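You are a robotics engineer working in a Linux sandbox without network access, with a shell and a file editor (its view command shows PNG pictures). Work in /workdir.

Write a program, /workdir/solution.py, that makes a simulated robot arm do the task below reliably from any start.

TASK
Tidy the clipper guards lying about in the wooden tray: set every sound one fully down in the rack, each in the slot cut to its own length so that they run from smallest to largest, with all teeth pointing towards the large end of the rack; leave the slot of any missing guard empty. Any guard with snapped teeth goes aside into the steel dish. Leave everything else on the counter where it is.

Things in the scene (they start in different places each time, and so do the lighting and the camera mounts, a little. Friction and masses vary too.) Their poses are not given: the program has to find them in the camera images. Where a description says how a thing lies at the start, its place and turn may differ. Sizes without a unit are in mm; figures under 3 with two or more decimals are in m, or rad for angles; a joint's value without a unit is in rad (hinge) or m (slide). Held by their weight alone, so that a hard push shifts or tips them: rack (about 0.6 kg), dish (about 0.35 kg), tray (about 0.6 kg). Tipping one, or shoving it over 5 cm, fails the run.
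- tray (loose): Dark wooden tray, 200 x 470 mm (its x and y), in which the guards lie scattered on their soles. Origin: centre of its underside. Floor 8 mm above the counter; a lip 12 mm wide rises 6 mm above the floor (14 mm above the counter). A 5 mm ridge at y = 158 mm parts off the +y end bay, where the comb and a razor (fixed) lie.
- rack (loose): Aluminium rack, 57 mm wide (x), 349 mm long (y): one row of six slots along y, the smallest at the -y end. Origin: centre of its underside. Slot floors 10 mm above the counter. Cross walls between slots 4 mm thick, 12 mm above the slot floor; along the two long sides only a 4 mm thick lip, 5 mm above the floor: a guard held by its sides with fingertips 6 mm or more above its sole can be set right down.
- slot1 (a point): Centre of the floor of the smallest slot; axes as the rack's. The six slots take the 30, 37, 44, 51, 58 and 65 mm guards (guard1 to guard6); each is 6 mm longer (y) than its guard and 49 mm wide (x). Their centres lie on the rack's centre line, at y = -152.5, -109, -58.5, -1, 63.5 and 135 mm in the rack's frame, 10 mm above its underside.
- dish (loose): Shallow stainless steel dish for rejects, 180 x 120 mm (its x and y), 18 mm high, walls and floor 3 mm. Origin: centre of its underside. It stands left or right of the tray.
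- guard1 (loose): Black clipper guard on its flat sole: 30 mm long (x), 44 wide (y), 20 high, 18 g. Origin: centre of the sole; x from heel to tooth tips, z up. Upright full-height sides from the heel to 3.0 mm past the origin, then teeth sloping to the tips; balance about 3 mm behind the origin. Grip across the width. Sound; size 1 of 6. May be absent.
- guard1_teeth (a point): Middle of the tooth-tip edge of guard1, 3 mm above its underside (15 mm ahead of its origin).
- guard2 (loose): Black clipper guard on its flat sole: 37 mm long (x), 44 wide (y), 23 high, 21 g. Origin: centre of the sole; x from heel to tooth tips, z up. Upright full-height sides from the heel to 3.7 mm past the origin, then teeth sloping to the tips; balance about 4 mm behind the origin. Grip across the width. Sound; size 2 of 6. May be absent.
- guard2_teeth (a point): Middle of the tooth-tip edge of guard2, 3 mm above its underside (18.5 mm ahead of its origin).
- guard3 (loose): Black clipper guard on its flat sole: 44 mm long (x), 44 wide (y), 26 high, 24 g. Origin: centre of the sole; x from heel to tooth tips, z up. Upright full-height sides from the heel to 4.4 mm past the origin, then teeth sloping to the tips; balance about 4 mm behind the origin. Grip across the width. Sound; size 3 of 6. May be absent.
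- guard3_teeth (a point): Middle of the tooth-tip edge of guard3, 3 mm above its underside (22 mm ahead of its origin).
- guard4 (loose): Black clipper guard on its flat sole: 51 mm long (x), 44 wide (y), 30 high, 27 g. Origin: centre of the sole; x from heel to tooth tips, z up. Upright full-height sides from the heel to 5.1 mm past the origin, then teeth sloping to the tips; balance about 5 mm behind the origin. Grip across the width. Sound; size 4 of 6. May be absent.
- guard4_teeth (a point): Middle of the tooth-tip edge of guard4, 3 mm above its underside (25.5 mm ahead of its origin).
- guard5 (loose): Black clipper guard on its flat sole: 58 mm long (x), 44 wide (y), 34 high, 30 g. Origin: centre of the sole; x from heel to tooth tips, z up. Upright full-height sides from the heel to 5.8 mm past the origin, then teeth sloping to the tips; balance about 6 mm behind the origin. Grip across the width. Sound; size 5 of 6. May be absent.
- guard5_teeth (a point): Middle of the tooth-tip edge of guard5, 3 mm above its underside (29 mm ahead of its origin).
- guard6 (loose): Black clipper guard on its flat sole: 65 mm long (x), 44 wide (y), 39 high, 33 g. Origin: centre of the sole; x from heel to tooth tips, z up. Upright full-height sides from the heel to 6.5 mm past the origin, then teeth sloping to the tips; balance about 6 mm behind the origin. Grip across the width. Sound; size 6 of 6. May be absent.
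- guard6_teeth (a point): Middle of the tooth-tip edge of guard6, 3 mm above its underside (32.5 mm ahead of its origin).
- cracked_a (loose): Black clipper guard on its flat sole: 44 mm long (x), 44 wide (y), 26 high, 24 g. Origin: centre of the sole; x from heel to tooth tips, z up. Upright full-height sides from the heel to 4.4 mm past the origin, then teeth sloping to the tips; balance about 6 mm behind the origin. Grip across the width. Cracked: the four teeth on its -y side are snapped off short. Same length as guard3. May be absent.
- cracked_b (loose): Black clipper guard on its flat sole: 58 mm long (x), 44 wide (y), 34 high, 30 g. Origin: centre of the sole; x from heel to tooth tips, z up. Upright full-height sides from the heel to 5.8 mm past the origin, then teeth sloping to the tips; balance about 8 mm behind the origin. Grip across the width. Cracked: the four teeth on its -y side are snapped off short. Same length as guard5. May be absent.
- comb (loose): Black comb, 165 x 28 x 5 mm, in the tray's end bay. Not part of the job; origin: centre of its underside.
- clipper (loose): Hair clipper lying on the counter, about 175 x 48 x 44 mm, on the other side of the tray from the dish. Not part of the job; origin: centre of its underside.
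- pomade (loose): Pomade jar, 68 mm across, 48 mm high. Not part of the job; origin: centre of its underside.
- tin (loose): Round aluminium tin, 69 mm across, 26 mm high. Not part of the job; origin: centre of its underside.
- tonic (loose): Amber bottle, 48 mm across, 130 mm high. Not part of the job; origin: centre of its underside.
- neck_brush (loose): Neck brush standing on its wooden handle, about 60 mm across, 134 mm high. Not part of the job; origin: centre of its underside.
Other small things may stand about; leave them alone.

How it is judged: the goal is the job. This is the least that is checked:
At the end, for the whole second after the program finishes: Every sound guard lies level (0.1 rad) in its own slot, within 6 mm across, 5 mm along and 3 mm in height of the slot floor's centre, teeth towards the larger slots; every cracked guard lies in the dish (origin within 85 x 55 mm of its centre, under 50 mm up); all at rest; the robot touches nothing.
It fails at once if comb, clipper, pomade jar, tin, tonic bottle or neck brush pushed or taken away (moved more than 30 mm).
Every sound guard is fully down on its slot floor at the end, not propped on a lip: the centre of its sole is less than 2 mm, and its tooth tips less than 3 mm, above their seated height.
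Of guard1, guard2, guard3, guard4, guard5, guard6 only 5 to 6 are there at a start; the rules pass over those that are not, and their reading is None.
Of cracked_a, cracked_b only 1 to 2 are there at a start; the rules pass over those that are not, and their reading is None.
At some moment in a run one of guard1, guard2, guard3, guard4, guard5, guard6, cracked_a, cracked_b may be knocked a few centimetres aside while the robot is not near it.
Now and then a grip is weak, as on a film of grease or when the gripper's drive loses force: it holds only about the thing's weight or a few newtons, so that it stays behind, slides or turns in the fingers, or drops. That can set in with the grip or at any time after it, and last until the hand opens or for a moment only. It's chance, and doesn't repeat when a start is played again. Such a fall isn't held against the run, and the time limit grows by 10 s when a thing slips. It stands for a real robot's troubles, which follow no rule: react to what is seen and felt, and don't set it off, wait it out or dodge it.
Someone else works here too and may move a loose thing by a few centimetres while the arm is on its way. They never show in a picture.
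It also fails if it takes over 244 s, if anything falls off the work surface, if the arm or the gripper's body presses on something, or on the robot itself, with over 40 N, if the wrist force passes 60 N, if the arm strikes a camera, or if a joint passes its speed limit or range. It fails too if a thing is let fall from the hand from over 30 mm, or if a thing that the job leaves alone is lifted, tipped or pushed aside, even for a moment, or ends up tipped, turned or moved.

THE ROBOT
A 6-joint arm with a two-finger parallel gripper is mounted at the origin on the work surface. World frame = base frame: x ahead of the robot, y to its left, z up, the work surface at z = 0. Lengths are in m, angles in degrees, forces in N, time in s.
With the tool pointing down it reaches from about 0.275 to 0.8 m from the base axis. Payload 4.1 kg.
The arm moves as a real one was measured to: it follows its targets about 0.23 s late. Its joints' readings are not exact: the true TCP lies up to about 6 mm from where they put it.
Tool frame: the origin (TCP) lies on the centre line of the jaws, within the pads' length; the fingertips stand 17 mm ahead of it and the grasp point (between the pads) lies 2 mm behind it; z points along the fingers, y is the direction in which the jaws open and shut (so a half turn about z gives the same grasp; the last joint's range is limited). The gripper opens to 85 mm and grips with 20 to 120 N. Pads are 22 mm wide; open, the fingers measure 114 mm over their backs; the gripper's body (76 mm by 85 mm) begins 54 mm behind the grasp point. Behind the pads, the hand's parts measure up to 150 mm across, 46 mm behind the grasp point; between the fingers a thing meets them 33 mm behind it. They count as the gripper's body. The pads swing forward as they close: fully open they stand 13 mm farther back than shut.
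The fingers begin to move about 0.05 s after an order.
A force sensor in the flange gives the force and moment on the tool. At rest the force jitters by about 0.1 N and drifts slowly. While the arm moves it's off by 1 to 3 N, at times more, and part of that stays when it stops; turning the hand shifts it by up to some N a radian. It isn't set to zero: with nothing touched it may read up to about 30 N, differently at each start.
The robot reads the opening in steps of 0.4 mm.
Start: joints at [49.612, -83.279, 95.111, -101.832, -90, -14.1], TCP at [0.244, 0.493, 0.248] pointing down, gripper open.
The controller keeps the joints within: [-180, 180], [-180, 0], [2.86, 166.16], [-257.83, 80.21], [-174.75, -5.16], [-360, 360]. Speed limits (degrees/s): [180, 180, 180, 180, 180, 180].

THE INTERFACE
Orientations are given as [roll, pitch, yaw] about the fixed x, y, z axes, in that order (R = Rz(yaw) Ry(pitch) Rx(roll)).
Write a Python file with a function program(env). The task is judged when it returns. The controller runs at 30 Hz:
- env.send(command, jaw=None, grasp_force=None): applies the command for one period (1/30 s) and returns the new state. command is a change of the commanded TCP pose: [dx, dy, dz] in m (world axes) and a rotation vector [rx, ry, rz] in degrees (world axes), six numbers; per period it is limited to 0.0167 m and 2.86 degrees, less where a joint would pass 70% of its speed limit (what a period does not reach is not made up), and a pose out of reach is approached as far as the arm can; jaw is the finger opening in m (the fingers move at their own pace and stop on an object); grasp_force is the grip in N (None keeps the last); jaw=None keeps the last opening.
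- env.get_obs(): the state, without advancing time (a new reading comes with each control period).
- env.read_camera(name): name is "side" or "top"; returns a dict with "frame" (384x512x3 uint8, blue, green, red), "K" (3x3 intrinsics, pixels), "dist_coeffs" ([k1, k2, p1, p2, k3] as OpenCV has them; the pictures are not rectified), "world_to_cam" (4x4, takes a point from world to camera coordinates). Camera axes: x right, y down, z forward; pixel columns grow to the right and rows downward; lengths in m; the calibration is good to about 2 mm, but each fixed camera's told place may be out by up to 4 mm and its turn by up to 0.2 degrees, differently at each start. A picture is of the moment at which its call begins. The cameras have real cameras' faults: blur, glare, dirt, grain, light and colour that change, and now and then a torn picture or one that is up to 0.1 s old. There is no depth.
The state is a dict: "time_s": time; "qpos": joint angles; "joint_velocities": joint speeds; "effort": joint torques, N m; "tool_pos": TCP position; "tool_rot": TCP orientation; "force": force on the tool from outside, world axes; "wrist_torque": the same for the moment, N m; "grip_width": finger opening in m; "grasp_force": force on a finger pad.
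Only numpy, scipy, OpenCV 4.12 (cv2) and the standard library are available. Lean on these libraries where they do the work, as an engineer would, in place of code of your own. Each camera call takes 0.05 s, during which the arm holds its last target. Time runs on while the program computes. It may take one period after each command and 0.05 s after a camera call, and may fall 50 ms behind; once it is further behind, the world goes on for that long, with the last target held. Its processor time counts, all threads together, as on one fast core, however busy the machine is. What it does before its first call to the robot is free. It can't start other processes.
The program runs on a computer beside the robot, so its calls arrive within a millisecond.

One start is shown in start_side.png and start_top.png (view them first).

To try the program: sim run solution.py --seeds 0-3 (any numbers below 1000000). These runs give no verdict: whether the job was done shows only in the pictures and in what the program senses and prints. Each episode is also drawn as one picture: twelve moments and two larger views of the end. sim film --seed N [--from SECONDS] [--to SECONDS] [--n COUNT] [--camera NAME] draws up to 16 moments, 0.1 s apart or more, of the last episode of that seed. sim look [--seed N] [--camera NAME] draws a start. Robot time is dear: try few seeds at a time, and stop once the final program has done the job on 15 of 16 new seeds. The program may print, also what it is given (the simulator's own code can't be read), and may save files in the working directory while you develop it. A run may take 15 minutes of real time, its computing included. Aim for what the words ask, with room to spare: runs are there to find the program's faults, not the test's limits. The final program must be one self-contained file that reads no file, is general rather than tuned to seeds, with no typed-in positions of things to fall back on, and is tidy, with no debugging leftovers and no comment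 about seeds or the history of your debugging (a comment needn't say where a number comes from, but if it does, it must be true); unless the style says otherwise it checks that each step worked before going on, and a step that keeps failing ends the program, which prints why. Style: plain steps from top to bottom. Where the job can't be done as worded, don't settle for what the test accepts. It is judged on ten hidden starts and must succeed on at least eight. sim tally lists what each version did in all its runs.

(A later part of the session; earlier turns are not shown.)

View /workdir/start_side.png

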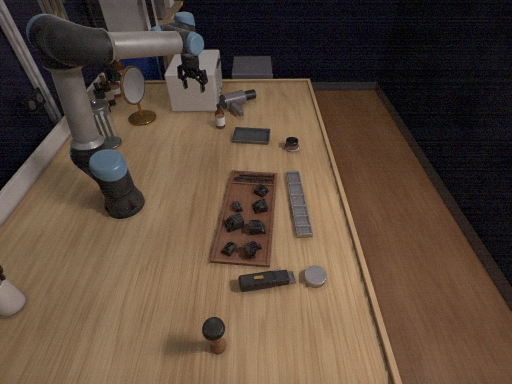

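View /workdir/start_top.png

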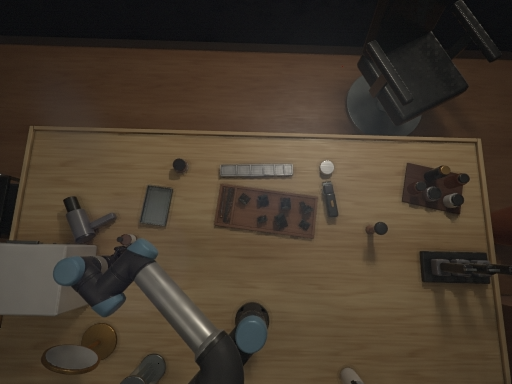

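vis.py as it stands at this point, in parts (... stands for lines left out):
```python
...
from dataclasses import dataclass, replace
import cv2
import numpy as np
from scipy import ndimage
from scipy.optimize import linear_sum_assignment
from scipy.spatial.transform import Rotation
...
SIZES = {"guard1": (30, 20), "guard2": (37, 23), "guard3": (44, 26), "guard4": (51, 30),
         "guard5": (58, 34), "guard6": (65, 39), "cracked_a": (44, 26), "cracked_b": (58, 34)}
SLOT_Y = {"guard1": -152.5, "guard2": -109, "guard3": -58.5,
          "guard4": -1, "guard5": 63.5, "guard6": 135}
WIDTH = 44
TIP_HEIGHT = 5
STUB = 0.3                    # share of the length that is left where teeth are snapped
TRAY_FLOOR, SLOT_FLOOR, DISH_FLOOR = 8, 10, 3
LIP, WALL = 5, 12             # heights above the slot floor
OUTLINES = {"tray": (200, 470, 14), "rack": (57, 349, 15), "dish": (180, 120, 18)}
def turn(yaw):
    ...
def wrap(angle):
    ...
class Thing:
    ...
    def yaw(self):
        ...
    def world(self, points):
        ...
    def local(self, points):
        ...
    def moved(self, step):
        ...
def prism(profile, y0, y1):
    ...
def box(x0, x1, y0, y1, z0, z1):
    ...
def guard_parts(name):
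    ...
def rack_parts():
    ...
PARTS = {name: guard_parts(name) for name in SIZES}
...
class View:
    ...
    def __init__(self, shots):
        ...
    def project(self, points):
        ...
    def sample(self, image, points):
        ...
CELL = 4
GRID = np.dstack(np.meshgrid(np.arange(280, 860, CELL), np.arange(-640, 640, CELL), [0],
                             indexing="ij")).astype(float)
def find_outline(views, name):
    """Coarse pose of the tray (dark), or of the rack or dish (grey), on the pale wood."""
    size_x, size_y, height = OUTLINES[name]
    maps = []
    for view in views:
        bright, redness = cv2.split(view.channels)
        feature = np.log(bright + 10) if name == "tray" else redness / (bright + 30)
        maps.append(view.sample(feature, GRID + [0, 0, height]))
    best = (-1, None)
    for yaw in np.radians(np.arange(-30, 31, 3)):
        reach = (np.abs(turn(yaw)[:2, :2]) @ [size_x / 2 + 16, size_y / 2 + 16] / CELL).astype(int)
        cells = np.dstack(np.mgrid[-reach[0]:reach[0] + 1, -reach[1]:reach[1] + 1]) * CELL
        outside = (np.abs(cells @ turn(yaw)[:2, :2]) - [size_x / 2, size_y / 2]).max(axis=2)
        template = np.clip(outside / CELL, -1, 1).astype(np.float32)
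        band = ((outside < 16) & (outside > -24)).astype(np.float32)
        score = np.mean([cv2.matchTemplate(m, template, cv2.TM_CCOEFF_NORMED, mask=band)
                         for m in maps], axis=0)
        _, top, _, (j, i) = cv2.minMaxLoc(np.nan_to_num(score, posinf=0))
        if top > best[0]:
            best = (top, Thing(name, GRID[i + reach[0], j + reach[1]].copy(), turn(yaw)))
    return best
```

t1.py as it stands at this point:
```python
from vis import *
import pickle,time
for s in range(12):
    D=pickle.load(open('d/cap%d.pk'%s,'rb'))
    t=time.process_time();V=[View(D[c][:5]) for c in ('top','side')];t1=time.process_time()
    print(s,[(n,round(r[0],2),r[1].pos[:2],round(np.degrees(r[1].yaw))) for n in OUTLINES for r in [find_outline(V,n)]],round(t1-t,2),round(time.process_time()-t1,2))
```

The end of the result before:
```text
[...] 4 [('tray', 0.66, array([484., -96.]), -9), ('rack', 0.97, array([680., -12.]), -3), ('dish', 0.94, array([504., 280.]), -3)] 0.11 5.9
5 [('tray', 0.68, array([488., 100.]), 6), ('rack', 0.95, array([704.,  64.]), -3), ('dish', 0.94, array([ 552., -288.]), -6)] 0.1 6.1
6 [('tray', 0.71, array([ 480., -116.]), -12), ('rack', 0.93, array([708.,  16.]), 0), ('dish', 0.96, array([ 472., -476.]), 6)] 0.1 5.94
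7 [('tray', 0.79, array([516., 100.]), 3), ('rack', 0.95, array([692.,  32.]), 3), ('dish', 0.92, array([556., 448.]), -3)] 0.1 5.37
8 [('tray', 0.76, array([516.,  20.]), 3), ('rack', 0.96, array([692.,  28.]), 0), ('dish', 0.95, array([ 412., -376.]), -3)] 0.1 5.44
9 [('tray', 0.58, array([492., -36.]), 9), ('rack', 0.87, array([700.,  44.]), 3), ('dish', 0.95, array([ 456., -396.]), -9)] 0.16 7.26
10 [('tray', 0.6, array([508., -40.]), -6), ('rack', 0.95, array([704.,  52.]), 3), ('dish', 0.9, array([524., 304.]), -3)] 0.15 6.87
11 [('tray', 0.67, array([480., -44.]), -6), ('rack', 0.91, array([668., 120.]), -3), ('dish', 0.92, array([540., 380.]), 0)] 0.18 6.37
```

```bash
cd /workdir; python3 - <<'E'
s=open('vis.py').read()
s=s.replace("CELL = 4","CELL = 8").replace("np.arange(-30, 31, 3)","np.arange(-28, 29, 4)")
s=s.replace("maps.append(view.sample(feature, GRID","maps.append(view.sample(cv2.GaussianBlur(feature, (0, 0), 0.8), GRID")
s+='''

# ---------------------------------------------------------------- fitting shapes to pictures

FINE = 6                      # drawing resolution, per pixel
BLUR = (0.55, 1.1)            # of brightness and of redness, in pixels
SHADOW, LAYERS = 1, 8


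def faces_of(name):
    """Per part: (corner indices, outward normal, layer) of each face. A layer has one colour."""
    parts = []
    for index, corners in enumerate(PARTS[name]):
        n = len(corners) // 2
        rings = [list(range(n)), list(range(n, 2 * n))]
        rings += [[i, (i + 1) % n, (i + 1) % n + n, i + n] for i in range(n)]
        normals, layers = [], []
        for ring in rings:
            a, b, c = corners[ring[:3]]
            normal = np.cross(b - a, c - a)
            normal *= np.sign(normal @ (a - corners.mean(axis=0))) / np.linalg.norm(normal)
            kind = 0 if normal[2] > 0.1 else 1 if abs(normal[0]) > 0.5 else 2
            normals.append(normal)
            layers.append(2 + kind + (3 if name == "rack" and index else 0))
        parts.append((rings, np.array(normals), np.array([corners[r[0]] for r in rings]), layers))
    return parts


FACES = {name: faces_of(name) for name in PARTS}


class Patch:
    """The pixels of one view round a thing, to be explained by a drawing of that thing.

    Every face, the shadow and the background get a colour by linear regression,
    so nothing is assumed about exposure, haze or the colour of the light.
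    """

    def __init__(self, view, region, light, hidden=(), behind=(), shading=()):
        self.view, self.light = view, light
        uv = view.project(region)
        self.origin = np.clip(np.floor(uv.min(axis=0)), 0, [500, 370]).astype(int)
        end = np.clip(np.ceil(uv.max(axis=0)), self.origin + 8, [511, 383]).astype(int) + 1
        self.size = tuple(end - self.origin)
        w, h = self.size
        self.cell = np.kron(np.arange(w * h).reshape(h, w), np.ones((FINE, FINE), int)) * LAYERS
        blocked = cv2.dilate(self.cover(hidden), np.ones((3, 3), np.uint8))
        self.used = np.flatnonzero((self.cover([region]) > 0.5) & (blocked < 0.4))
        self.data = view.channels[self.origin[1]:end[1], self.origin[0]:end[0]].reshape(-1, 2)[self.used]
        v, u = np.mgrid[-1:1:h * 1j, -1:1:w * 1j]
        self.ramps = np.dstack([u, v]).reshape(-1, 2)[self.used]
        back = np.dstack([np.ones((h, w)), u, v, u * u, u * v, v * v] + [self.cover([b]) for b in behind])
        self.back = [self.soften(back, blur) for blur in BLUR]
        self.shade = self.canvas([self.shadow(points) for points in shading])
        self.noise = np.ones(2)

    def pixels(self, points):
        return np.round(((self.view.project(points) - self.origin + 0.5) * FINE - 0.5) * 16).astype(np.int32)

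    def canvas(self, solids):
        image = np.zeros((self.size[1] * FINE, self.size[0] * FINE), np.uint8)
        for points in solids:
            cv2.fillConvexPoly(image, cv2.convexHull(self.pixels(points)), 1, shift=4)
        return image

    def cover(self, solids):
        return cv2.resize(self.canvas(solids).astype(np.float32), self.size, interpolation=cv2.INTER_AREA)

    def soften(self, layers, blur):
        return cv2.GaussianBlur(layers, (0, 0), blur).reshape(-1, layers.shape[2])[self.used]

    def shadow(self, points):
        return points + np.outer(points[:, 2] - points[:, 2].min(), [*self.light, -1])

    def draw(self, thing):
        """Share of each pixel that each layer of the thing covers."""
        image = self.shade.copy()
        parts = [thing.world(part) for part in PARTS[thing.name]]
        eye = thing.local(self.view.centre)
        for part in parts:
            cv2.fillConvexPoly(image, cv2.convexHull(self.pixels(self.shadow(part))), SHADOW, shift=4)
        order = list(zip(parts, FACES[thing.name]))
        if thing.name != "rack" and eye[1] > 0:
            order.reverse()
        for part, (rings, normals, anchors, layers) in order:
            corners = self.pixels(part)
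            for i in np.flatnonzero(((eye - anchors) * normals).sum(axis=1) > 0):
                cv2.fillConvexPoly(image, corners[rings[i]], layers[i], shift=4)
        w, h = self.size
        counts = np.bincount((self.cell + image).ravel(), minlength=w * h * LAYERS)
        return counts.reshape(h, w, LAYERS).astype(np.float32) / FINE ** 2

    def explain(self, thing):
        """Residuals (pixels x channels) and the thing's contrast to its background."""
        drawing = self.draw(thing)
        residuals, contrast = [], []
        for channel, blur in enumerate(BLUR):
            layers = self.soften(drawing, blur)
            body = layers[:, 2:].sum(axis=1, keepdims=True)
            back = self.back[channel]
            basis = np.hstack([body, back[:, :6], back[:, 6:] * (1 - body), layers[:, 1:], body * self.ramps])
            ridge = np.r_[1e-3, 1e-3, np.full(back.shape[1] - 1, 0.3), 1.0, np.full(LAYERS - 2, FACE_RIDGE), 1, 1]
            colours = np.linalg.solve(basis.T @ basis + np.diag(ridge), basis.T @ self.data[:, channel])
            residuals.append(self.data[:, channel] - basis @ colours)
            contrast.append(colours[0])
        return np.array(residuals).T, np.array(contrast)


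FACE_RIDGE = 3.0


def misfit(thing, patches):
    """Log of the unexplained spread, averaged over views and channels."""
    return np.mean([np.log(np.abs(p.explain(thing)[0]).mean(axis=0) + 0.1) for p in patches])


def fit(thing, patches, rounds=6, freedom=3):
    """Gauss-Newton fit of the pose, with outliers (glints) weighted down."""
    arm = np.abs(PARTS[thing.name][0]).max()
    probes = np.diag([1, 1, 1 / arm, 1, 1 / arm, 1 / arm])[:freedom, :freedom]
    for _ in range(rounds):
        residuals = [p.explain(thing)[0] for p in patches]
        weights = [1 / np.hypot(2 * np.abs(r).mean(axis=0) + 0.2, r) for r in residuals]
        stack = lambda rs: np.concatenate([(r * w).ravel() for r, w in zip(rs, weights)])
        here = stack(residuals)
        slopes = np.array([stack([p.explain(thing.moved(d))[0] for p in patches]) - here for d in probes])
        step = np.linalg.solve(slopes @ slopes.T + 0.02 * np.eye(freedom), -slopes @ here)
        thing = thing.moved(np.clip(STRIDE * step, -5, 5) @ probes)
        if np.abs(step).max() < 0.1:
            break
    return thing


STRIDE = 1.4


def hull(thing):
    return np.vstack([thing.world(part) for part in PARTS[thing.name]])


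def column(xy, radius, z0, z1):
    angles = np.linspace(0, 2 * np.pi, 12, endpoint=False)
    ring = xy[:2] + radius * np.c_[np.cos(angles), np.sin(angles)]
    return np.vstack([np.c_[ring, np.full(12, z)] for z in (z0, z1)])


def surround(thing, margin):
    x, y, z = OUTLINES[thing.name]
    return thing.world(box(-x / 2 - margin, x / 2 + margin, -y / 2 - margin, y / 2 + margin, 0, z))


def end_bay(tray):
    return tray.world(box(-90, 90, 166, 225, TRAY_FLOOR, 14))


def dark_spots(views, points):
    """How guard-like each point looks: darker and greyer than what is round it, in every view."""
    maps = []
    for view in views:
        soft = cv2.GaussianBlur(view.channels, (0, 0), 1.0)
        soft = soft[..., 0] + soft[..., 1]
        gap = cv2.morphologyEx(soft, cv2.MORPH_BLACKHAT, cv2.getStructuringElement(cv2.MORPH_ELLIPSE, (27, 27)))
        maps.append(view.sample(gap, points))
    return maps
'''
open('vis.py','w').write(s)
E
cat > t1.py <<'E'
from vis import *
import pickle,time
O=[]
for s in range(12):
    D=pickle.load(open('d/cap%d.pk'%s,'rb'))
    V=[View(D[c][:5]) for c in ('top','side')];t1=time.process_time()
    T={n:find_outline(V,n)[1] for n in OUTLINES};t2=time.process_time()
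    tr=T['tray']
    P=[Patch(v,surround(tr,25),(0,0),hidden=[tr.world(box(-70,70,-205,215,8,20))]) for v in V]
    tr2=fit(tr,P);print(s,round(t2-t1,2),round(time.process_time()-t2,2),tr2.pos-tr.pos,np.degrees(tr2.yaw-tr.yaw),fit(tr2,P[:1]).pos-fit(tr2,P[1:]).pos)
    g=tr2.world(np.dstack(np.meshgrid(np.arange(-100,101,2),np.arange(-235,170,2),[22],indexing='ij')))
    M=dark_spots(V,g);M=[m/np.percentile(m,92) for m in M]
    M.append(ndimage.gaussian_filter(np.sqrt(np.clip(M[0],0,1)*np.clip(M[1],0,1)),5))
    O.append(np.vstack(M))
cv2.imwrite('d/o.png',cv2.resize(np.vstack([np.hstack(O[:6]),np.hstack(O[6:])])*230,None,fx=1.5,fy=1.5))
E
export OMP_NUM_THREADS=1 OPENBLAS_NUM_THREADS=1; python3 t1.py
```

View /workdir/d/o.png

```text
0 2.07 0.36 [4.53344448 8.74560317 0.        ] 0.30156576385312267 [1.47291419 0.14540011 0.        ]
1 1.9 0.18 [-2.54054848 -0.01817338  0.        ] -0.45736623718780905 [-4.20201804  9.33989813  0.        ]
2 1.71 0.18 [-0.30035329  0.52818438  0.        ] 1.4177423011637413 [ 0.46783157 -0.19810483  0.        ]
3 2.09 0.2 [1.38508664 3.93269771 0.        ] 0.599356132762873 [-2.93713966 -0.33313924  0.        ]
4 1.99 0.23 [2.24893751 2.70438532 0.        ] 0.9881609901649423 [-5.48176165e+00  3.34892433e-03  0.00000000e+00]
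5 1.78 0.19 [-0.35826272  9.81950431  0.        ] -1.1043578892673485 [ 0.59767105 -4.78375636  0.        ]
6 1.65 0.25 [2.72511408 6.14381498 0.        ] 1.0468927151676564 [-3.28935636 -2.84777582  0.        ]
7 2.05 0.2 [3.82283598 1.39334579 0.        ] 0.6395750233418495 [ 1.96099049 -3.47455946  0.        ]
8 1.73 0.19 [2.91527476 0.42330742 0.        ] -1.111034337966728 [0.44937453 6.01788696 0.        ]
9 1.76 0.25 [-0.37275078 10.04001213  0.        ] -0.19638008288699882 [ 2.79638201 -2.05992076  0.        ]
10 2.28 0.21 [-2.98905414  4.58297239  0.        ] 0.8498261828252336 [ 0.33535114 -4.8714807   0.        ]
11 1.92 0.21 [ 2.31857114 -1.95495602  0.        ] -1.2959455405904308 [-5.58415542 -1.03082699  0.        ]
[ WARN:0@30.998] global loadsave.cpp:1063 imwrite_ Unsupported depth image for selected encoder is fallbacked to CV_8U.
```

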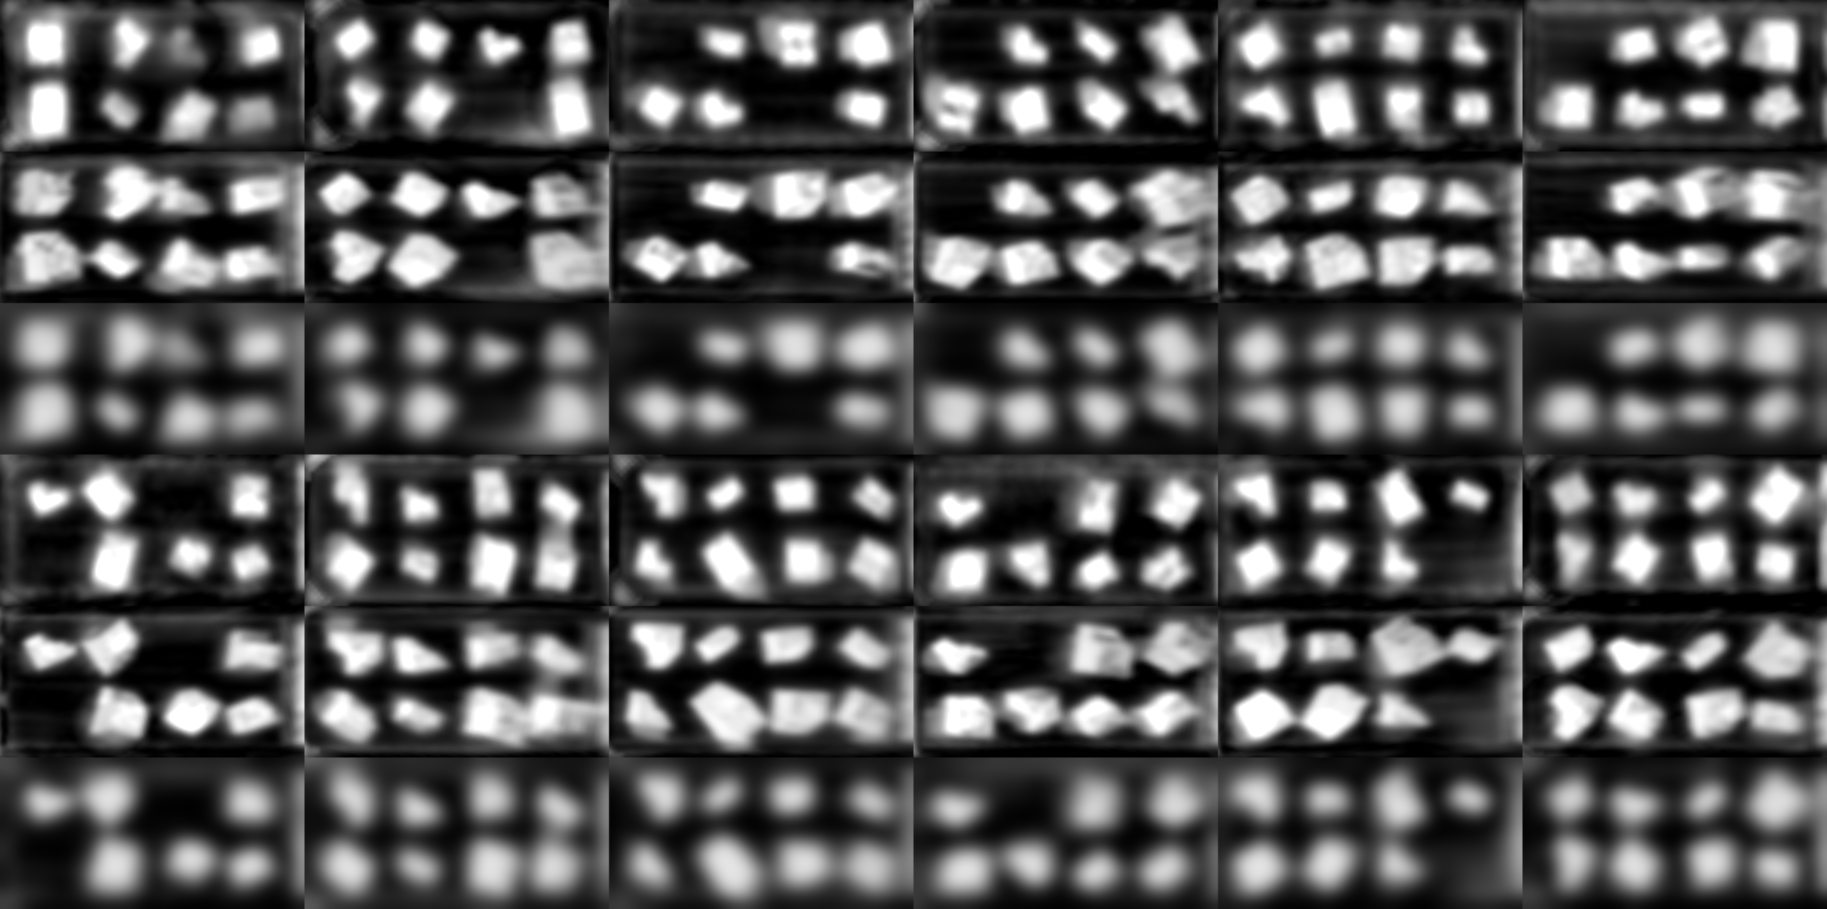

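```bash
cd /workdir; python3 - <<'E'
s=open('vis.py').read()
s=s[:s.index("def dark_spots")]
s=s.replace('''    def explain(self, thing):
        """Residuals (pixels x channels) and the thing's contrast to its background."""
        drawing = self.draw(thing)
''','''    def explain(self, thing, loose=False):
        """Residuals (pixels x channels) and the thing's contrast to its background.

        With loose, the outline may also shift by about a pixel.
        """
        drawing = self.draw(thing)
        if loose:
            drawing = np.dstack([drawing, *np.gradient(drawing[..., 2:].sum(axis=2))])
''').replace("body = layers[:, 2:].sum","body = layers[:, 2:LAYERS].sum").replace("np.full(LAYERS - 2, FACE_RIDGE), 1, 1]","np.full(LAYERS - 2, FACE_RIDGE), np.ones(layers.shape[1] - LAYERS + 2)]")
s=s.replace("def misfit(thing, patches):","def misfit(thing, patches, loose=False):").replace("np.abs(p.explain(thing)[0]).mean(axis=0) + 0.1","np.abs(p.explain(thing, loose)[0]).mean(axis=0) + 0.1")
s+='''
def dark_spots(views, tray):
    """Places in the tray that are darker and greyer than their surroundings in both views."""
    grid = tray.world(np.dstack(np.meshgrid(np.arange(-100, 101, 2), np.arange(-235, 170, 2), [22], indexing="ij")))
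    score = 1
    for view in views:
        soft = cv2.GaussianBlur(view.channels, (0, 0), 1.0).sum(axis=2)
        gap = cv2.morphologyEx(soft, cv2.MORPH_BLACKHAT, cv2.getStructuringElement(cv2.MORPH_ELLIPSE, (27, 27)))
        gap = view.sample(gap, grid)
        score = score * np.sqrt(np.clip(gap / np.percentile(gap, 92), 0, 1))
    score = ndimage.gaussian_filter(score, 6)
    score[:, -12:] = 0
    peaks = (score == ndimage.maximum_filter(score, 31)) & (score > 0.3)
    peaks[:, -14:] = peaks[:8] = peaks[-8:] = peaks[:, :8] = False
    return grid[peaks][np.argsort(-score[peaks])]


def upright(name, xy, yaw, floor):
    """A guard on its sole with its bulk over xy."""
    length = SIZES[name][0]
    bulk = [-0.06 * length, 0, 0] if name in SLOT_Y else [-0.16 * length, 5, 0]
    return Thing(name, np.r_[xy[:2], floor] - turn(yaw) @ bulk, turn(yaw))


def best_poses(guesses, patches, keep):
    """Fit the most promising guesses; returns {name: (misfit, thing)}."""
    best = {}
    for guess in sorted(guesses, key=lambda g: misfit(g, patches, loose=True))[:keep]:
        thing = fit(guess, patches, rounds=4)
        score = misfit(thing, patches)
        if score < best.get(thing.name, (np.inf,))[0]:
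            best[thing.name] = (score, thing)
    return best


class Scene:
    def __init__(self, views):
        self.views, self.light, self.guards = views, np.zeros(2), []
        self.tray, self.rack, self.dish = (find_outline(views, n)[1] for n in OUTLINES)
        top, side = views
        self.tray = fit(self.tray, self.patches(self.tray)[:1])
        side.fix[2] = fit(self.tray, self.patches(self.tray)[1:]).pos - self.tray.pos
        spots = dark_spots(views, self.tray)
        self.guards = [upright("guard3", spot, 0, TRAY_FLOOR) for spot in spots]
        for i, spot in enumerate(spots):
            guesses = [upright(name, spot, yaw, TRAY_FLOOR) for yaw in np.radians(np.arange(0, 360, 22.5))
                       for name in ("guard1", "guard3", "guard5", "cracked_a", "cracked_b")]
            self.guards[i] = min(best_poses(guesses, self.patches(self.guards[i]), 3).values(), key=lambda b: b[0])[1]
        self.find_light()
        self.align_cameras()
        self.identify()
        self.find_light()
        self.align_cameras()
        self.guards = [fit(g, self.patches(g)) for g in self.guards]

    def patches(self, thing):
        others = [hull(g) for g in self.guards if g is not thing]
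        if thing.name in SIZES:
            region = column(thing.pos, 52, thing.pos[2], thing.pos[2] + 34)
            hidden, behind = others + [end_bay(self.tray)], [hull(self.tray), surround(self.rack, 0)]
        elif thing.name == "tray":
            region, behind = surround(thing, 25), []
            hidden = [thing.world(box(-70, 70, -205, 215, 8, 20))] + others
        else:
            region, hidden, behind = surround(thing, 22), others + [hull(self.tray)], []
        return [Patch(v, region, self.light, hidden, behind, others) for v in self.views]

    def find_light(self):
        """The shadow's offset per unit of height that explains the pictures best."""
        patches = [self.patches(g) for g in self.guards]

        def cost(light):
            for p in sum(patches, []):
                p.light = light
                p.shade[:] = 0
            return sum(misfit(g, p) for g, p in zip(self.guards, patches))
        ring = [turn(a)[:2, 0] for a in np.radians(np.arange(0, 360, 45))]
        self.light = min([self.light] + [0.6 * r for r in ring], key=cost)
        for radius in (0.25, 0.12):
            self.light = min([self.light] + [self.light + radius * r for r in ring], key=cost)

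    def align_cameras(self):
        """Correct the side camera's calibration so that it sees things where the top one does."""
        seen = np.array([[fit(g, [p], rounds=3).pos for p in self.patches(g)] for g in self.guards])
        middle = seen[:, 0, :2].mean(axis=0)
        gaps = seen[:, 1] - seen[:, 0]
        self.gaps = gaps
        basis = np.c_[seen[:, 0, :2] - middle, np.ones(len(seen))]
        weights = np.ones(len(seen))
        for _ in range(4):
            fix = np.linalg.solve((basis.T * weights) @ basis + np.diag([200 ** 2, 150 ** 2, 0]), (basis.T * weights) @ gaps)
            weights = 1 / (1 + ((gaps - basis @ fix) ** 2).sum(axis=1) / 2 ** 2)
        fix[2] -= middle @ fix[:2]
        self.views[1].fix += fix

    def identify(self):
        table = []
        for guard in self.guards:
            patches = self.patches(guard)
            centre = guard.pos + guard.pos - upright(guard.name, guard.pos, guard.yaw, guard.pos[2]).pos
            guesses = [upright(name, centre, guard.yaw + yaw, TRAY_FLOOR) for name in SIZES
                       for yaw in np.radians(np.arange(0, 360, 30))]
            table.append(best_poses(guesses, patches, 10))
        costs = np.array([[row.get(name, (9,))[0] for name in SIZES] for row in table])
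        self.table = table
        names = list(SIZES)
        self.guards = [table[i][names[j]][1] for i, j in zip(*linear_sum_assignment(costs)) if names[j] in table[i]]
'''
open('vis.py','w').write(s)
E
cat > t2.py <<'E'
import sys,importlib
from vis import *
import pickle,time
from multiprocessing import Pool
def overlay(S,things,c=0,k=7):
    O=[]
    for v in S.views:
        uv=v.project(S.tray.world([0,-20,10])).astype(int)+([0,-12] if v is S.views[0] else [10,0]);w,h=(60,42) if v is S.views[0] else (60,55)
        im=v.image[uv[1]-h:uv[1]+h,uv[0]-w:uv[0]+w];im=cv2.resize(np.clip(im/np.median(im[...,2])*200,0,255).astype(np.uint8),None,fx=k,fy=k,interpolation=cv2.INTER_CUBIC)
        for g in things:
            px=lambda P:((v.project(P)-uv+[w,h]+.5)*k).astype(np.int32)
            for part in PARTS[g.name]: cv2.polylines(im,[cv2.convexHull(px(g.world(part)))],True,(0,255,0),1)
            if g.name in SIZES:
                cv2.line(im,px(g.pos),px(g.world([SIZES[g.name][0]/2,0,0])),(0,0,255));cv2.putText(im,g.name[-1],px(g.pos),0,.6,(255,255,255),2)
        O.append(im)
    return np.vstack(O)
def run(s):
    D=pickle.load(open('d/cap%d.pk'%s,'rb'))
    V=[View(D[c][:5]) for c in ('top','side')];t1=time.process_time()
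    S=Scene(V);out='%d t=%.1f light %s n=%d fix %s\n'%(s,time.process_time()-t1,S.light.round(2),len(S.table),V[1].fix[:,:2].round(4).ravel())
    for g,row,gap in zip(S.guards,S.table,S.gaps):
        P=S.patches(g);m=misfit(g,P)
        flips=[misfit(fit(upright(g.name,g.pos,g.yaw+a,8),P),P)-m for a in (np.pi,np.pi/2,-np.pi/2)]
        r=sorted((v[0],k) for k,v in row.items())
        out+='   %-9s %s  flips %s gap %s\n'%(g.name,' '.join('%s:%.2f'%(k[-1],v-r[0][0]) for v,k in r[:3]).ljust(22),np.round(flips,2),gap[:2].round(1))
    P=S.patches(S.rack);S.rack=fit(S.rack,P,10);P=S.patches(S.rack);a,b=fit(S.rack,P[:1]),fit(S.rack,P[1:])
    out+='   rack gap %s %.2f flip %.2f'%((b.pos-a.pos).round(1),np.degrees(b.yaw-a.yaw),misfit(fit(S.rack.moved([0,0,np.pi]),P),P)-misfit(S.rack,P))
    pickle.dump(S,open('d/S%d.pk'%s,'wb'))
    return out,overlay(S,S.guards+[S.rack,S.tray],k=5)
if __name__=='__main__':
    R=Pool(4).map(run,range(12))
    for r in R: print(r[0])
    for i in range(2): cv2.imwrite('d/o%d.png'%i,np.vstack([np.hstack([r[1] for r in R[j:j+3]]) for j in (6*i,6*i+3)]))
E
export OMP_NUM_THREADS=1 OPENBLAS_NUM_THREADS=1; python3 t2.py
```

View /workdir/d/o0.png

```text
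0 t=11.1 light [ 0.52 -0.52] n=7 fix [ 2.1000e-03  1.0000e-03  6.0000e-04  1.0400e-02 -5.7039e+00 -1.6769e+00]
   guard6    6:0.00 5:0.15 4:0.35    flips [0.35 0.61 0.64] gap [-0.2 -1.8]
   cracked_b b:0.00 a:0.14 4:0.23    flips [0.53 0.52 0.43] gap [-1.   0.8]
   guard5    5:0.00 4:0.00 3:0.15    flips [0.27 0.33 0.39] gap [ 0.2 -1.6]
   guard3    3:0.00 2:0.01 4:0.19    flips [0.21 0.27 0.2 ] gap [-1.1  0.4]
   guard4    4:0.00 3:0.07 5:0.19    flips [0.45 0.41 0.37] gap [-1.5 -1.2]
   guard2    2:0.00 1:0.08 3:0.18    flips [0.14 0.45 0.49] gap [-1.3  1.3]
   guard1    1:0.00 2:0.20 3:0.35    flips [0.18 0.74 0.63] gap [ 0.3 -0.5]
   rack gap [-2.2 -0.1  0. ] 0.12 flip 0.06
1 t=9.8 light [ 0.54 -0.42] n=7 fix [-4.30000e-03 -0.00000e+00  6.70000e-03  2.90000e-03  5.53700e+00
 -1.04351e+01]
   guard5    5:0.00 4:0.14 3:0.20    flips [0.52 0.46 0.55] gap [ 0.  -0.6]
   guard6    6:0.00 5:0.13 4:0.40    flips [0.32 0.57 0.57] gap [3.6 0.2]
   guard3    3:0.00 2:0.02 1:0.24    flips [0.34 0.34 0.19] gap [-0.1  0.1]
   guard2    2:0.00 1:0.21 3:0.33    flips [0.24 0.33 0.46] gap [ 0.5 -0.7]
   cracked_b b:0.00 5:0.20 a:0.20    flips [0.67 0.62 0.47] gap [-2.4 -0.3]
   cracked_a a:0.00 1:0.37 2:0.39    flips [0.71 0.63 0.64] gap [2.  0.1]
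   guard4    4:0.00 3:0.12 2:0.32    flips [0.23 0.38 0.34] gap [ 0.9 -1.3]
   rack gap [-0.4  0.5  0. ] 0.11 flip 0.02
2 t=9.3 light [-0.26 -0.81] n=6 fix [-0.0017  0.0029 -0.0008  0.0021 -0.1559  0.197 ]
   guard4    4:0.00 3:0.05 2:0.25    flips [0.29 0.33 0.29] gap [0.7 1.1]
   guard5    5:0.00 4:0.15 6:0.41    flips [0.37 0.52 0.54] gap [-0.3  0.2]
   guard3    3:0.00 2:0.13 4:0.37    flips [0.25 0.31 0.35] gap [-0.3 -0. ]
   cracked_a a:0.00 2:0.31 1:0.31    flips [0.61 0.66 0.74] gap [-0.2  1.2]
   guard2    2:0.00 1:0.17 3:0.38    flips [0.16 0.64 0.59] gap [0.3 1.6]
   guard1    1:0.00 2:0.38 a:0.52    flips [0.2  0.86 0.87] gap [0.7 0.2]
   rack gap [-0.7  1.8  0. ] 0.18 flip 0.11
3 t=9.5 light [-0.6  -0.72] n=7 fix [-4.9000e-03 -1.1000e-03  2.5000e-03 -4.8000e-03  3.4573e+00 -1.3306e+00]
   guard4    4:0.00 3:0.19 5:0.47    flips [0.33 0.42 0.48] gap [ 0.7 -0.2]
   guard6    6:0.00 5:0.15 4:0.29    flips [0.17 0.49 0.43] gap [0.8 1.3]
   guard5    5:0.00 4:0.08 3:0.37    flips [0.43 0.43 0.39] gap [-1.7 -0.2]
   guard3    3:0.00 2:0.08 4:0.36    flips [0.45 0.38 0.35] gap [-0.5 -0.4]
   cracked_a a:0.00 2:0.16 1:0.21    flips [0.61 0.49 0.54] gap [2.6 0.8]
   guard1    1:0.00 2:0.28           flips [0.2  0.79 0.75] gap [ 1.2 -2.4]
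   cracked_b b:0.00 a:0.15 5:0.34    flips [0.58 0.84 0.7 ] gap [-0.2 -0.6]
   rack gap [-0.4  1.7  0. ] 0.01 flip 0.15
4 t=9.3 light [0.48 0.  ] n=8 fix [ 2.7000e-03 -1.0000e-03  2.4000e-03  7.7000e-03  1.0639e+00 -2.5200e-01]
   guard6    6:0.00 5:0.09 4:0.28    flips [0.26 0.58 0.51] gap [ 0.3 -2.5]
   guard4    4:0.00 3:0.05 2:0.14    flips [0.09 0.1  0.14] gap [-0.3 -1.1]
   guard5    5:0.00 4:0.09 3:0.19    flips [0.35 0.23 0.35] gap [-6.7  1.5]
   guard3    2:0.00 3:0.04 1:0.15    flips [0.18 0.17 0.13] gap [-3.1  0.6]
   cracked_b b:0.00 a:0.05 5:0.14    flips [0.4  0.38 0.35] gap [-0.7 -2.2]
   guard2    2:0.00 1:0.14 3:0.25    flips [0.16 0.46 0.59] gap [-2.1  2. ]
   cracked_a a:0.00 2:0.14 3:0.14    flips [0.49 0.32 0.38] gap [ 3.2 -0.6]
   guard1    1:0.00 2:0.20           flips [0.08 0.51 0.57] gap [-1.   0.1]
   rack gap [-3.7  8.4  0. ] 0.45 flip 0.02
5 t=8.1 light [ 0.17 -0.64] n=7 fix [ 0.0027  0.0012 -0.0042  0.0055 -0.95    0.7331]
   guard6    5:0.00 6:0.12 4:0.32    flips [0.26 0.45 0.51] gap [ 0.5 -1.3]
   guard4    4:0.00 3:0.09 b:0.42    flips [0.25 0.34 0.45] gap [ 2.2 -1.1]
   guard5    4:0.00 5:0.16 3:0.28    flips [0.46 0.39 0.31] gap [ 0.2 -3. ]
   cracked_a a:0.00 2:0.23 1:0.26    flips [0.54 0.62 0.61] gap [ 1.4 -2.3]
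   guard2    2:0.00 1:0.17 3:0.33    flips [0.09 0.5  0.5 ] gap [0.9 0.6]
   guard3    2:0.00 3:0.07 1:0.24    flips [0.43 0.45 0.43] gap [-0.5  0.9]
   guard1    1:0.00 2:0.29 a:0.51    flips [0.25 0.81 0.75] gap [ 0.6 -0.7]
   rack gap [-1.4  1.5  0. ] -0.08 flip 0.13
6 t=7.5 light [-0.54 -0.18] n=6 fix [-2.9000e-03 -1.6000e-03 -3.0000e-04  2.0000e-04  4.4219e+00  2.4584e+00]
   guard6    6:0.00 5:0.03 4:0.15    flips [0.31 0.38 0.31] gap [ 0.4 -1.9]
   guard5    5:0.00 4:0.09 3:0.28    flips [0.39 0.38 0.55] gap [ 0.2 -1.8]
   guard3    3:0.00 2:0.11 4:0.31    flips [0.41 0.36 0.24] gap [-0.8 -1.7]
   guard4    3:0.00 4:0.01 1:0.10    flips [0.24 0.22 0.28] gap [3.3 0.2]
   guard2    2:0.00 1:0.04 3:0.27    flips [0.18 0.27 0.45] gap [-1.  -2.8]
   cracked_a a:0.00 2:0.23 1:0.29    flips [0.69 0.53 0.59] gap [-0.1  0. ]
   rack gap [0.  6.8 0. ] -0.35 flip 0.04
7 t=8.8 light [-0.78 -0.18] n=8 fix [ 7.5000e-03 -1.9000e-03 -6.0000e-04  3.9000e-03 -5.1957e+00  3.0855e+00]
   guard6    6:0.00 5:0.01 4:0.33    flips [0.35 0.64 0.47] gap [-1.2 -1.8]
   guard4    4:0.00 3:0.13 5:0.35    flips [0.48 0.41 0.46] gap [ 0.7 -1.6]
   guard5    5:0.00 4:0.11 6:0.31    flips [0.45 0.47 0.46] gap [ 1.7 -0.9]
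   cracked_b b:0.00 a:0.27 6:0.36    flips [0.75 0.75 0.7 ] gap [-2.4 -1.7]
   guard3    3:0.00 4:0.32 5:0.35    flips [0.48 0.37 0.33] gap [ 0.1 -0.7]
   cracked_a a:0.00 1:0.20 2:0.24    flips [0.79 0.55 0.77] gap [ 0.1 -0.4]
   guard2    2:0.00 1:0.09 3:0.32    flips [0.25 0.47 0.37] gap [-1.1 -0.9]
   guard1    1:0.00 2:0.32           flips [0.2  0.72 0.71] gap [ 1.5 -1.3]
   rack gap [-2.5  1.8  0. ] -0.42 flip 0.09
8 t=8.9 light [0.57 0.52] n=8 fix [ 1.5000e-03 -6.0000e-04 -3.0000e-03 -1.8000e-03 -1.8165e+00 -5.0805e+00]
   guard6    6:0.00 5:0.18 4:0.51    flips [0.69 0.95 1.03] gap [-0.3 -0.7]
   guard5    5:0.00 4:0.02 3:0.29    flips [0.62 0.46 0.67] gap [ 0.3 -1.5]
   cracked_b b:0.00 a:0.24 3:0.39    flips [0.59 0.8  0.8 ] gap [-1.3 -0.2]
   guard3    2:0.00 3:0.03 1:0.03    flips [0.38 0.43 0.3 ] gap [-0.3 -0.5]
   guard4    4:0.00 3:0.01 2:0.28    flips [0.29 0.33 0.36] gap [ 0.3 -1.5]
   cracked_a a:0.00 2:0.36 1:0.40    flips [0.68 0.63 0.61] gap [1.1 0.1]
   guard2    2:0.00 1:0.06 3:0.38    flips [0.25 0.43 0.62] gap [ 0.1 -1.2]
   guard1    1:0.00 2:0.36 a:0.62    flips [0.29 0.92 0.81] gap [1.  1.1]
   rack gap [-1.7  0.5  0. ] -0.01 flip 0.04
9 t=8.2 light [ 0.3  -0.67] n=7 fix [ 2.2000e-03  6.0000e-04 -1.0000e-03  4.0000e-03 -9.5792e+00  6.6110e-01]
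   guard4    4:0.00 3:0.01 5:0.10    flips [-0.11  0.17  0.12] gap [-1.8  0.3]
   cracked_b b:0.00 a:0.20 5:0.22    flips [0.54 0.56 0.29] gap [-1.1 -0.4]
   guard5    5:0.00 4:0.09 6:0.15    flips [0.3  0.5  0.53] gap [-2.5  0. ]
   guard3    3:0.00 2:0.12 4:0.20    flips [0.36 0.38 0.41] gap [-0.6 -0.8]
   guard6    6:0.00 5:0.17 4:0.31    flips [0.28 0.52 0.52] gap [0.  0.2]
   cracked_a a:0.00 2:0.22 1:0.23    flips [0.59 0.57 0.64] gap [ 0.8 -2.6]
   guard2    2:0.00 1:0.04 3:0.14    flips [0.14 0.46 0.48] gap [-1.1 -0.2]
   rack gap [-1.3  1.3  0. ] 0.16 flip 0.08
10 t=8.2 light [ 0.54 -0.42] n=7 fix [ 2.2000e-03 -6.0000e-04  3.7000e-03  5.2000e-03 -2.5724e+00  7.4977e+00]
   guard4    4:0.00 3:0.06 5:0.36    flips [0.28 0.29 0.44] gap [-0.5 -0.9]
   guard5    5:0.00 4:0.05 3:0.24    flips [0.5  0.49 0.59] gap [0.  0.3]
   guard6    6:0.00 5:0.14 4:0.43    flips [0.21 0.59 0.61] gap [0.4 0.1]
   cracked_b b:0.00 a:0.20 4:0.23    flips [0.62 0.51 0.5 ] gap [ 0.2 -0.6]
   cracked_a a:0.00 b:0.13 3:0.19    flips [0.56 0.44 0.54] gap [1.4 0.2]
   guard2    2:0.00 1:0.11 3:0.34    flips [0.14 0.44 0.5 ] gap [1.5 0.5]
   guard1    1:0.00 2:0.25 a:0.32    flips [0.2  0.74 0.57] gap [ 0.5 -0. ]
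   rack gap [-1.5 -0.5  0. ] 0.24 flip 0.03
11 t=9.1 light [ 1.03 -0.06] n=8 fix [-1.6000e-03  9.0000e-04 -3.6000e-03  5.1000e-03  5.1621e+00  1.6615e+00]
   guard6    6:0.00 5:0.18 4:0.45    flips [0.33 0.53 0.64] gap [-2.7  0.3]
   guard4    4:0.00 3:0.08 5:0.25    flips [0.32 0.33 0.34] gap [ 1.2 -0.5]
   guard5    5:0.00 4:0.06 3:0.20    flips [0.3  0.33 0.47] gap [-1.2 -0.9]
   cracked_b b:0.00 a:0.32 3:0.33    flips [0.52 0.63 0.62] gap [-0.5 -0.3]
   guard2    2:0.00 3:0.19 1:0.22    flips [0.35 0.48 0.59] gap [-1.1  0.6]
   cracked_a a:0.00 1:0.27 2:0.29    flips [0.38 0.45 0.53] gap [1.3 0.5]
   guard3    3:0.00 2:0.12 1:0.14    flips [0.18 0.25 0.11] gap [ 0.2 -1. ]
   guard1    1:0.00 2:0.15 a:0.35    flips [0.16 0.65 0.57] gap [-0.  -1.7]
   rack gap [0.9 1.5 0. ] -0.26 flip 0.04
```

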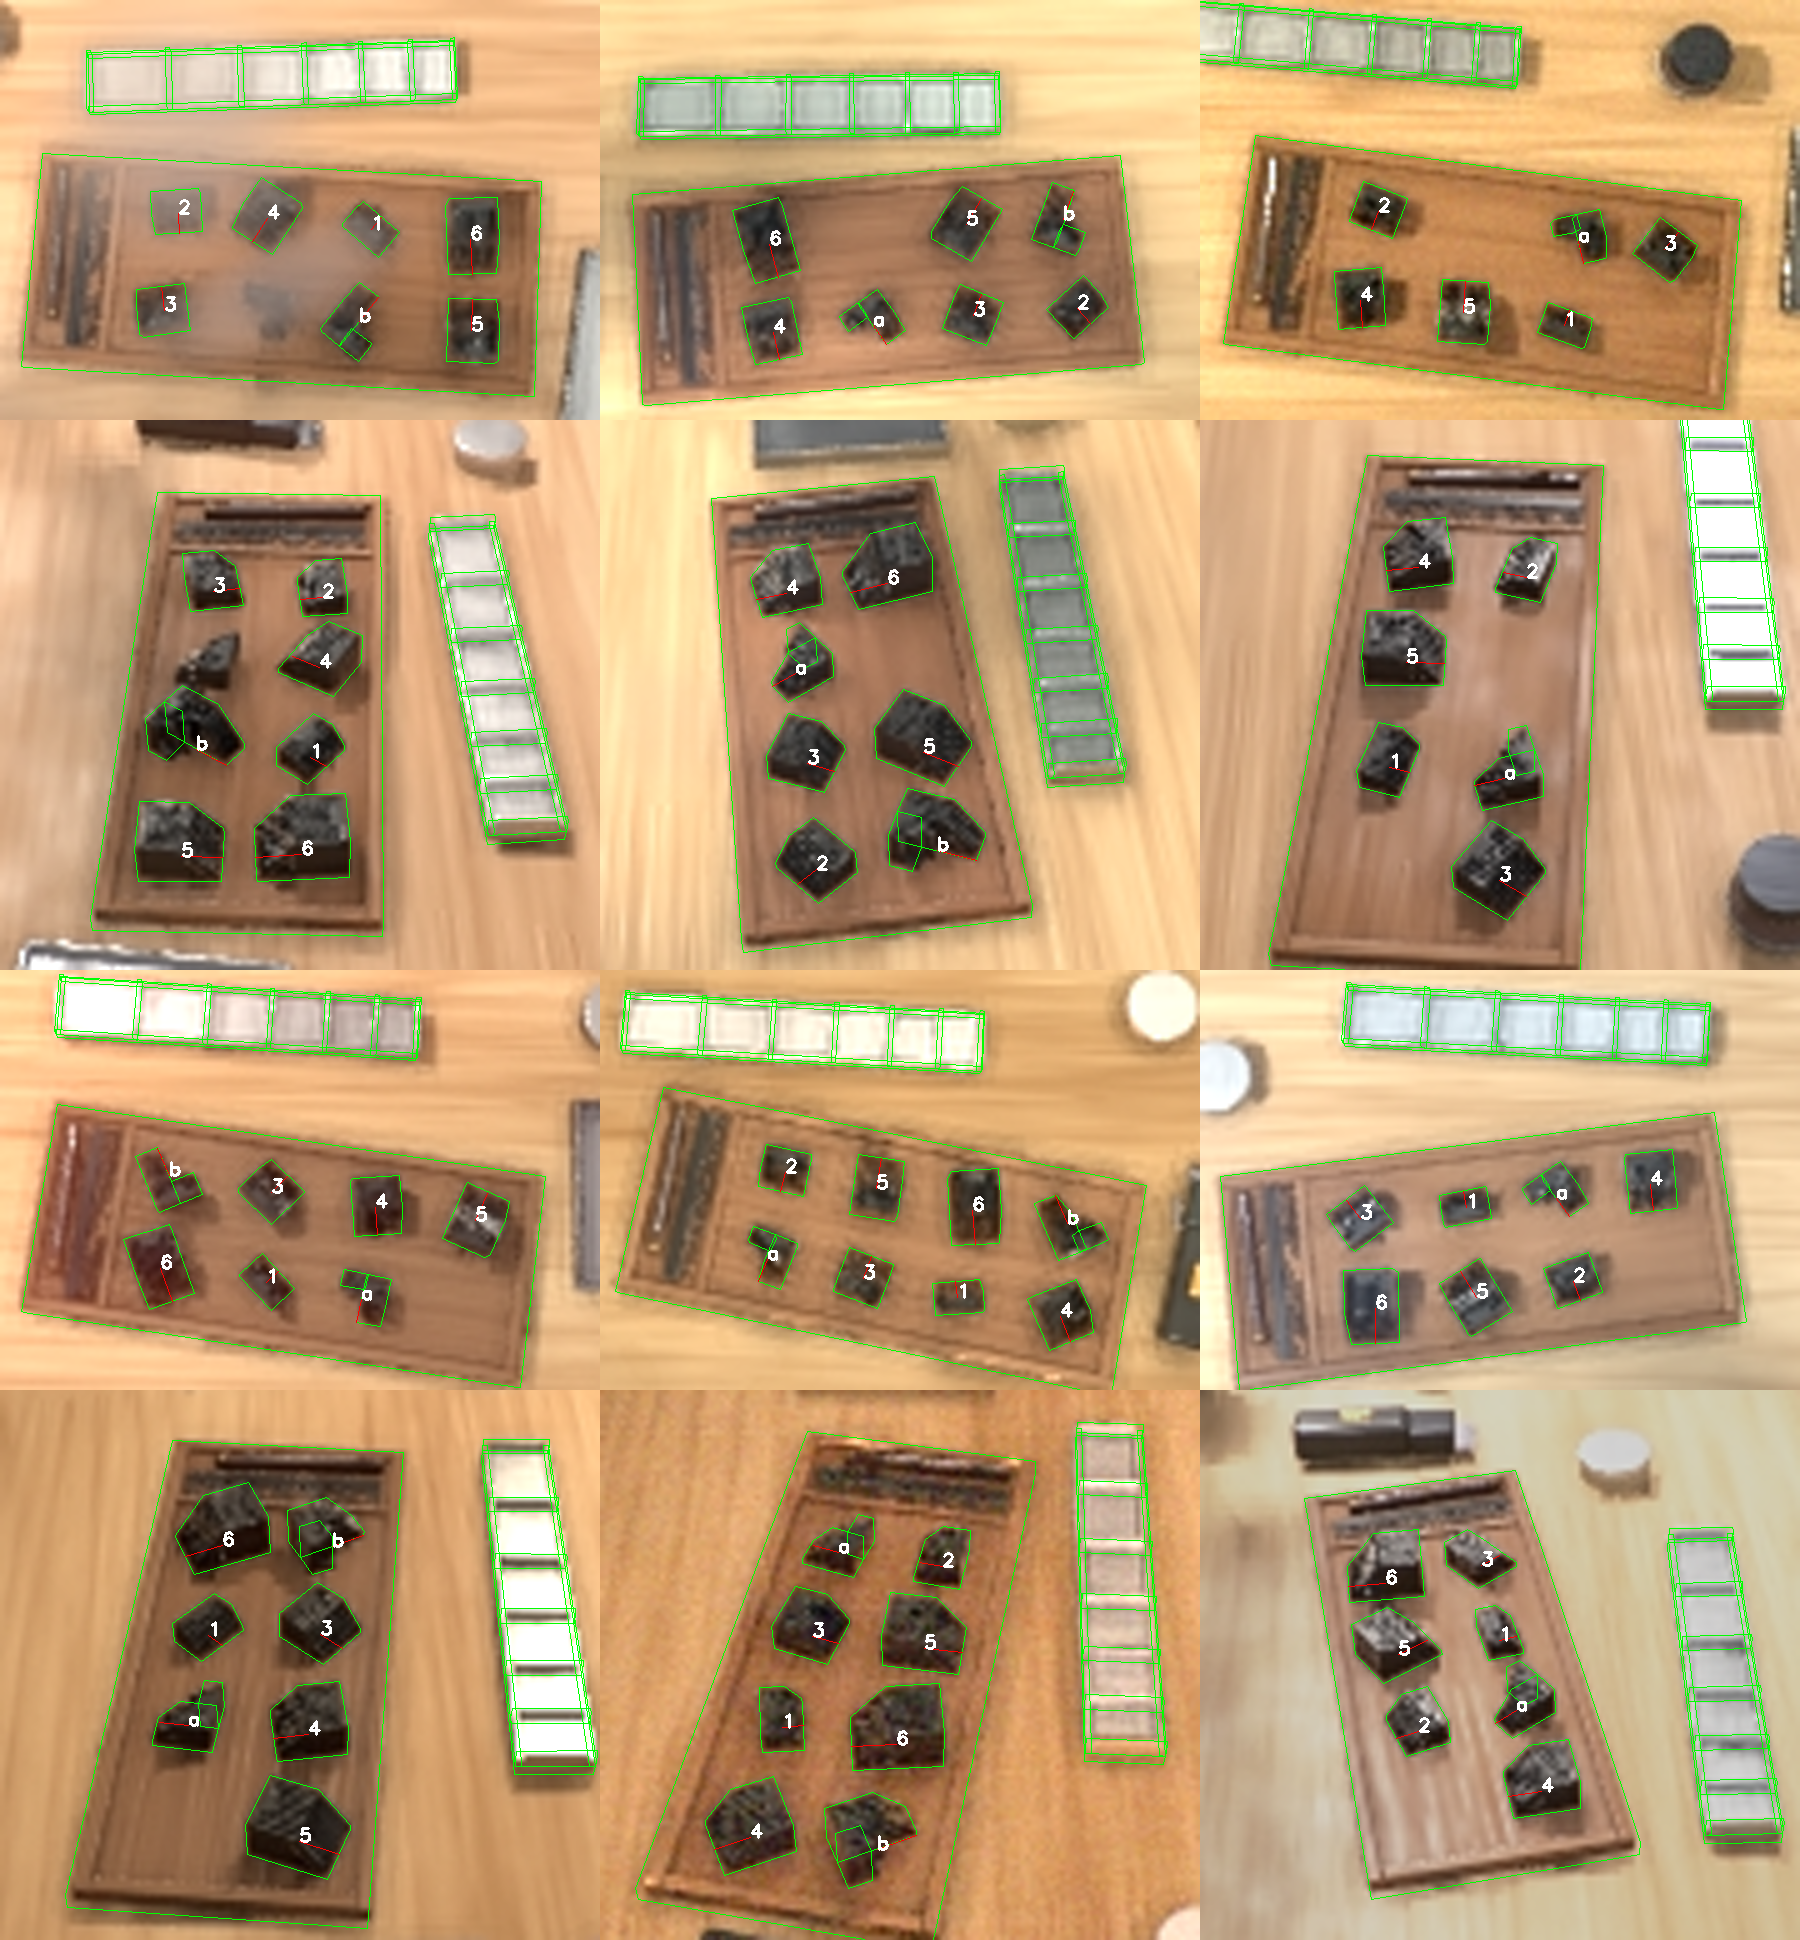

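```bash
cd /workdir; cat > t3.py <<'E'
import vis,pickle,numpy as np,cv2,sys
from vis import *
from multiprocessing import Pool
SS=[pickle.load(open('d/S%d.pk'%s,'rb')) for s in range(1,12)]
base=dict(gam=1.,b0=.55,b1=1.1,w=0.,heel=0.,tip=0.,top=0.,th=5,knee=.1,stub=.3,mid=0,sh=1.,sharp=0.,ridge=3.)
def setup(h):
    for name,(L,H) in SIZES.items():
        a,b,s,H2=-L/2+h['heel'],L/2-h['tip'],22-h['w'],H-h['top']
        pr=[(a,0),(b,0),(b,h['th']),(h['knee']*L,H2),(a,H2)]
        PARTS[name]=[prism(pr,-s,s)] if name in SLOT_Y else [prism(pr,h['mid'],s),box(a,-L/2+h['stub']*L,-s,h['mid'],0,H2*h['sh'])]
        FACES[name]=faces_of(name)
    vis.BLUR=(h['b0'],h['b1']);vis.FACE_RIDGE=h['ridge']
def ev(h):
    setup(h);T=[]
    for S in SS:
        for g in S.guards:
            P=S.patches(g);g2=fit(g,P,2)
            T.append([np.log(np.abs(p.explain(g2)[0]).mean(0)+.1) for p in P])
    return np.mean(T,0).ravel()
if __name__=='__main__':
    h=dict(base);h.update(eval(sys.argv[1]));var=eval(sys.argv[2])
    L=[h]+[dict(h,**{k:v}) for k,vs in var.items() for v in vs]
    R=Pool(4).map(ev,L);print(R[0],R[0].mean())
    for (k,v),r in zip([(k,v) for k,vs in var.items() for v in vs],R[1:]): print(k,v,(r-R[0]).round(3),(r-R[0]).mean().round(4))
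E
export OMP_NUM_THREADS=1 OPENBLAS_NUM_THREADS=1; python3 t3.py "dict(w=.7,heel=.7,tip=1.5,top=.7)" "dict(b0=[.3,.45,.7],b1=[.8,1.3],w=[0,1.4],heel=[0,1.4],tip=[.5,2.5,3.5],top=[0,1.4,2.5],th=[3,7],knee=[.03,.16],stub=[.24,.36],mid=[-2,2],sh=[.85])"
```

```text
[1.60490454 0.56033042 1.94169465 0.77530359] 1.2205582995805204
b0 0.3 [0.042 0.001 0.018 0.001] 0.0154
b0 0.45 [ 0.015  0.001  0.002 -0.   ] 0.0043
b0 0.7 [-0.005 -0.001  0.012 -0.002] 0.001
b1 0.8 [-0.001  0.118 -0.001  0.078] 0.0486
b1 1.3 [-0.001 -0.001  0.001  0.051] 0.0127
w 0 [0.002 0.01  0.008 0.011] 0.0077
w 1.4 [0.008 0.019 0.005 0.019] 0.0129
heel 0 [ 0.001  0.009 -0.003 -0.012] -0.0013
heel 1.4 [ 0.    -0.002  0.007  0.027] 0.0083
tip 0.5 [ 0.006  0.023 -0.003 -0.012] 0.0035
tip 2.5 [-0.001 -0.011  0.01   0.04 ] 0.0094
tip 3.5 [ 0.005 -0.003  0.025  0.095] 0.0302
top 0 [-0.002 -0.004  0.006  0.006] 0.0015
top 1.4 [ 0.003  0.004 -0.005  0.005] 0.0016
top 2.5 [ 0.009  0.015 -0.006  0.033] 0.0125
th 3 [ 0.    -0.004  0.007  0.02 ] 0.0059
th 7 [ 0.     0.006 -0.005 -0.006] -0.0011
knee 0.03 [0.006 0.008 0.002 0.021] 0.0091
knee 0.16 [-0.001 -0.     0.008  0.024] 0.0077
stub 0.24 [0.008 0.019 0.007 0.011] 0.0113
stub 0.36 [-0.007 -0.018 -0.006 -0.007] -0.0096
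mid -2 [ 0.001 -0.002  0.003  0.006] 0.0018
mid 2 [0.002 0.007 0.    0.002] 0.0029
sh 0.85 [-0.    -0.001  0.003  0.006] 0.0018
```

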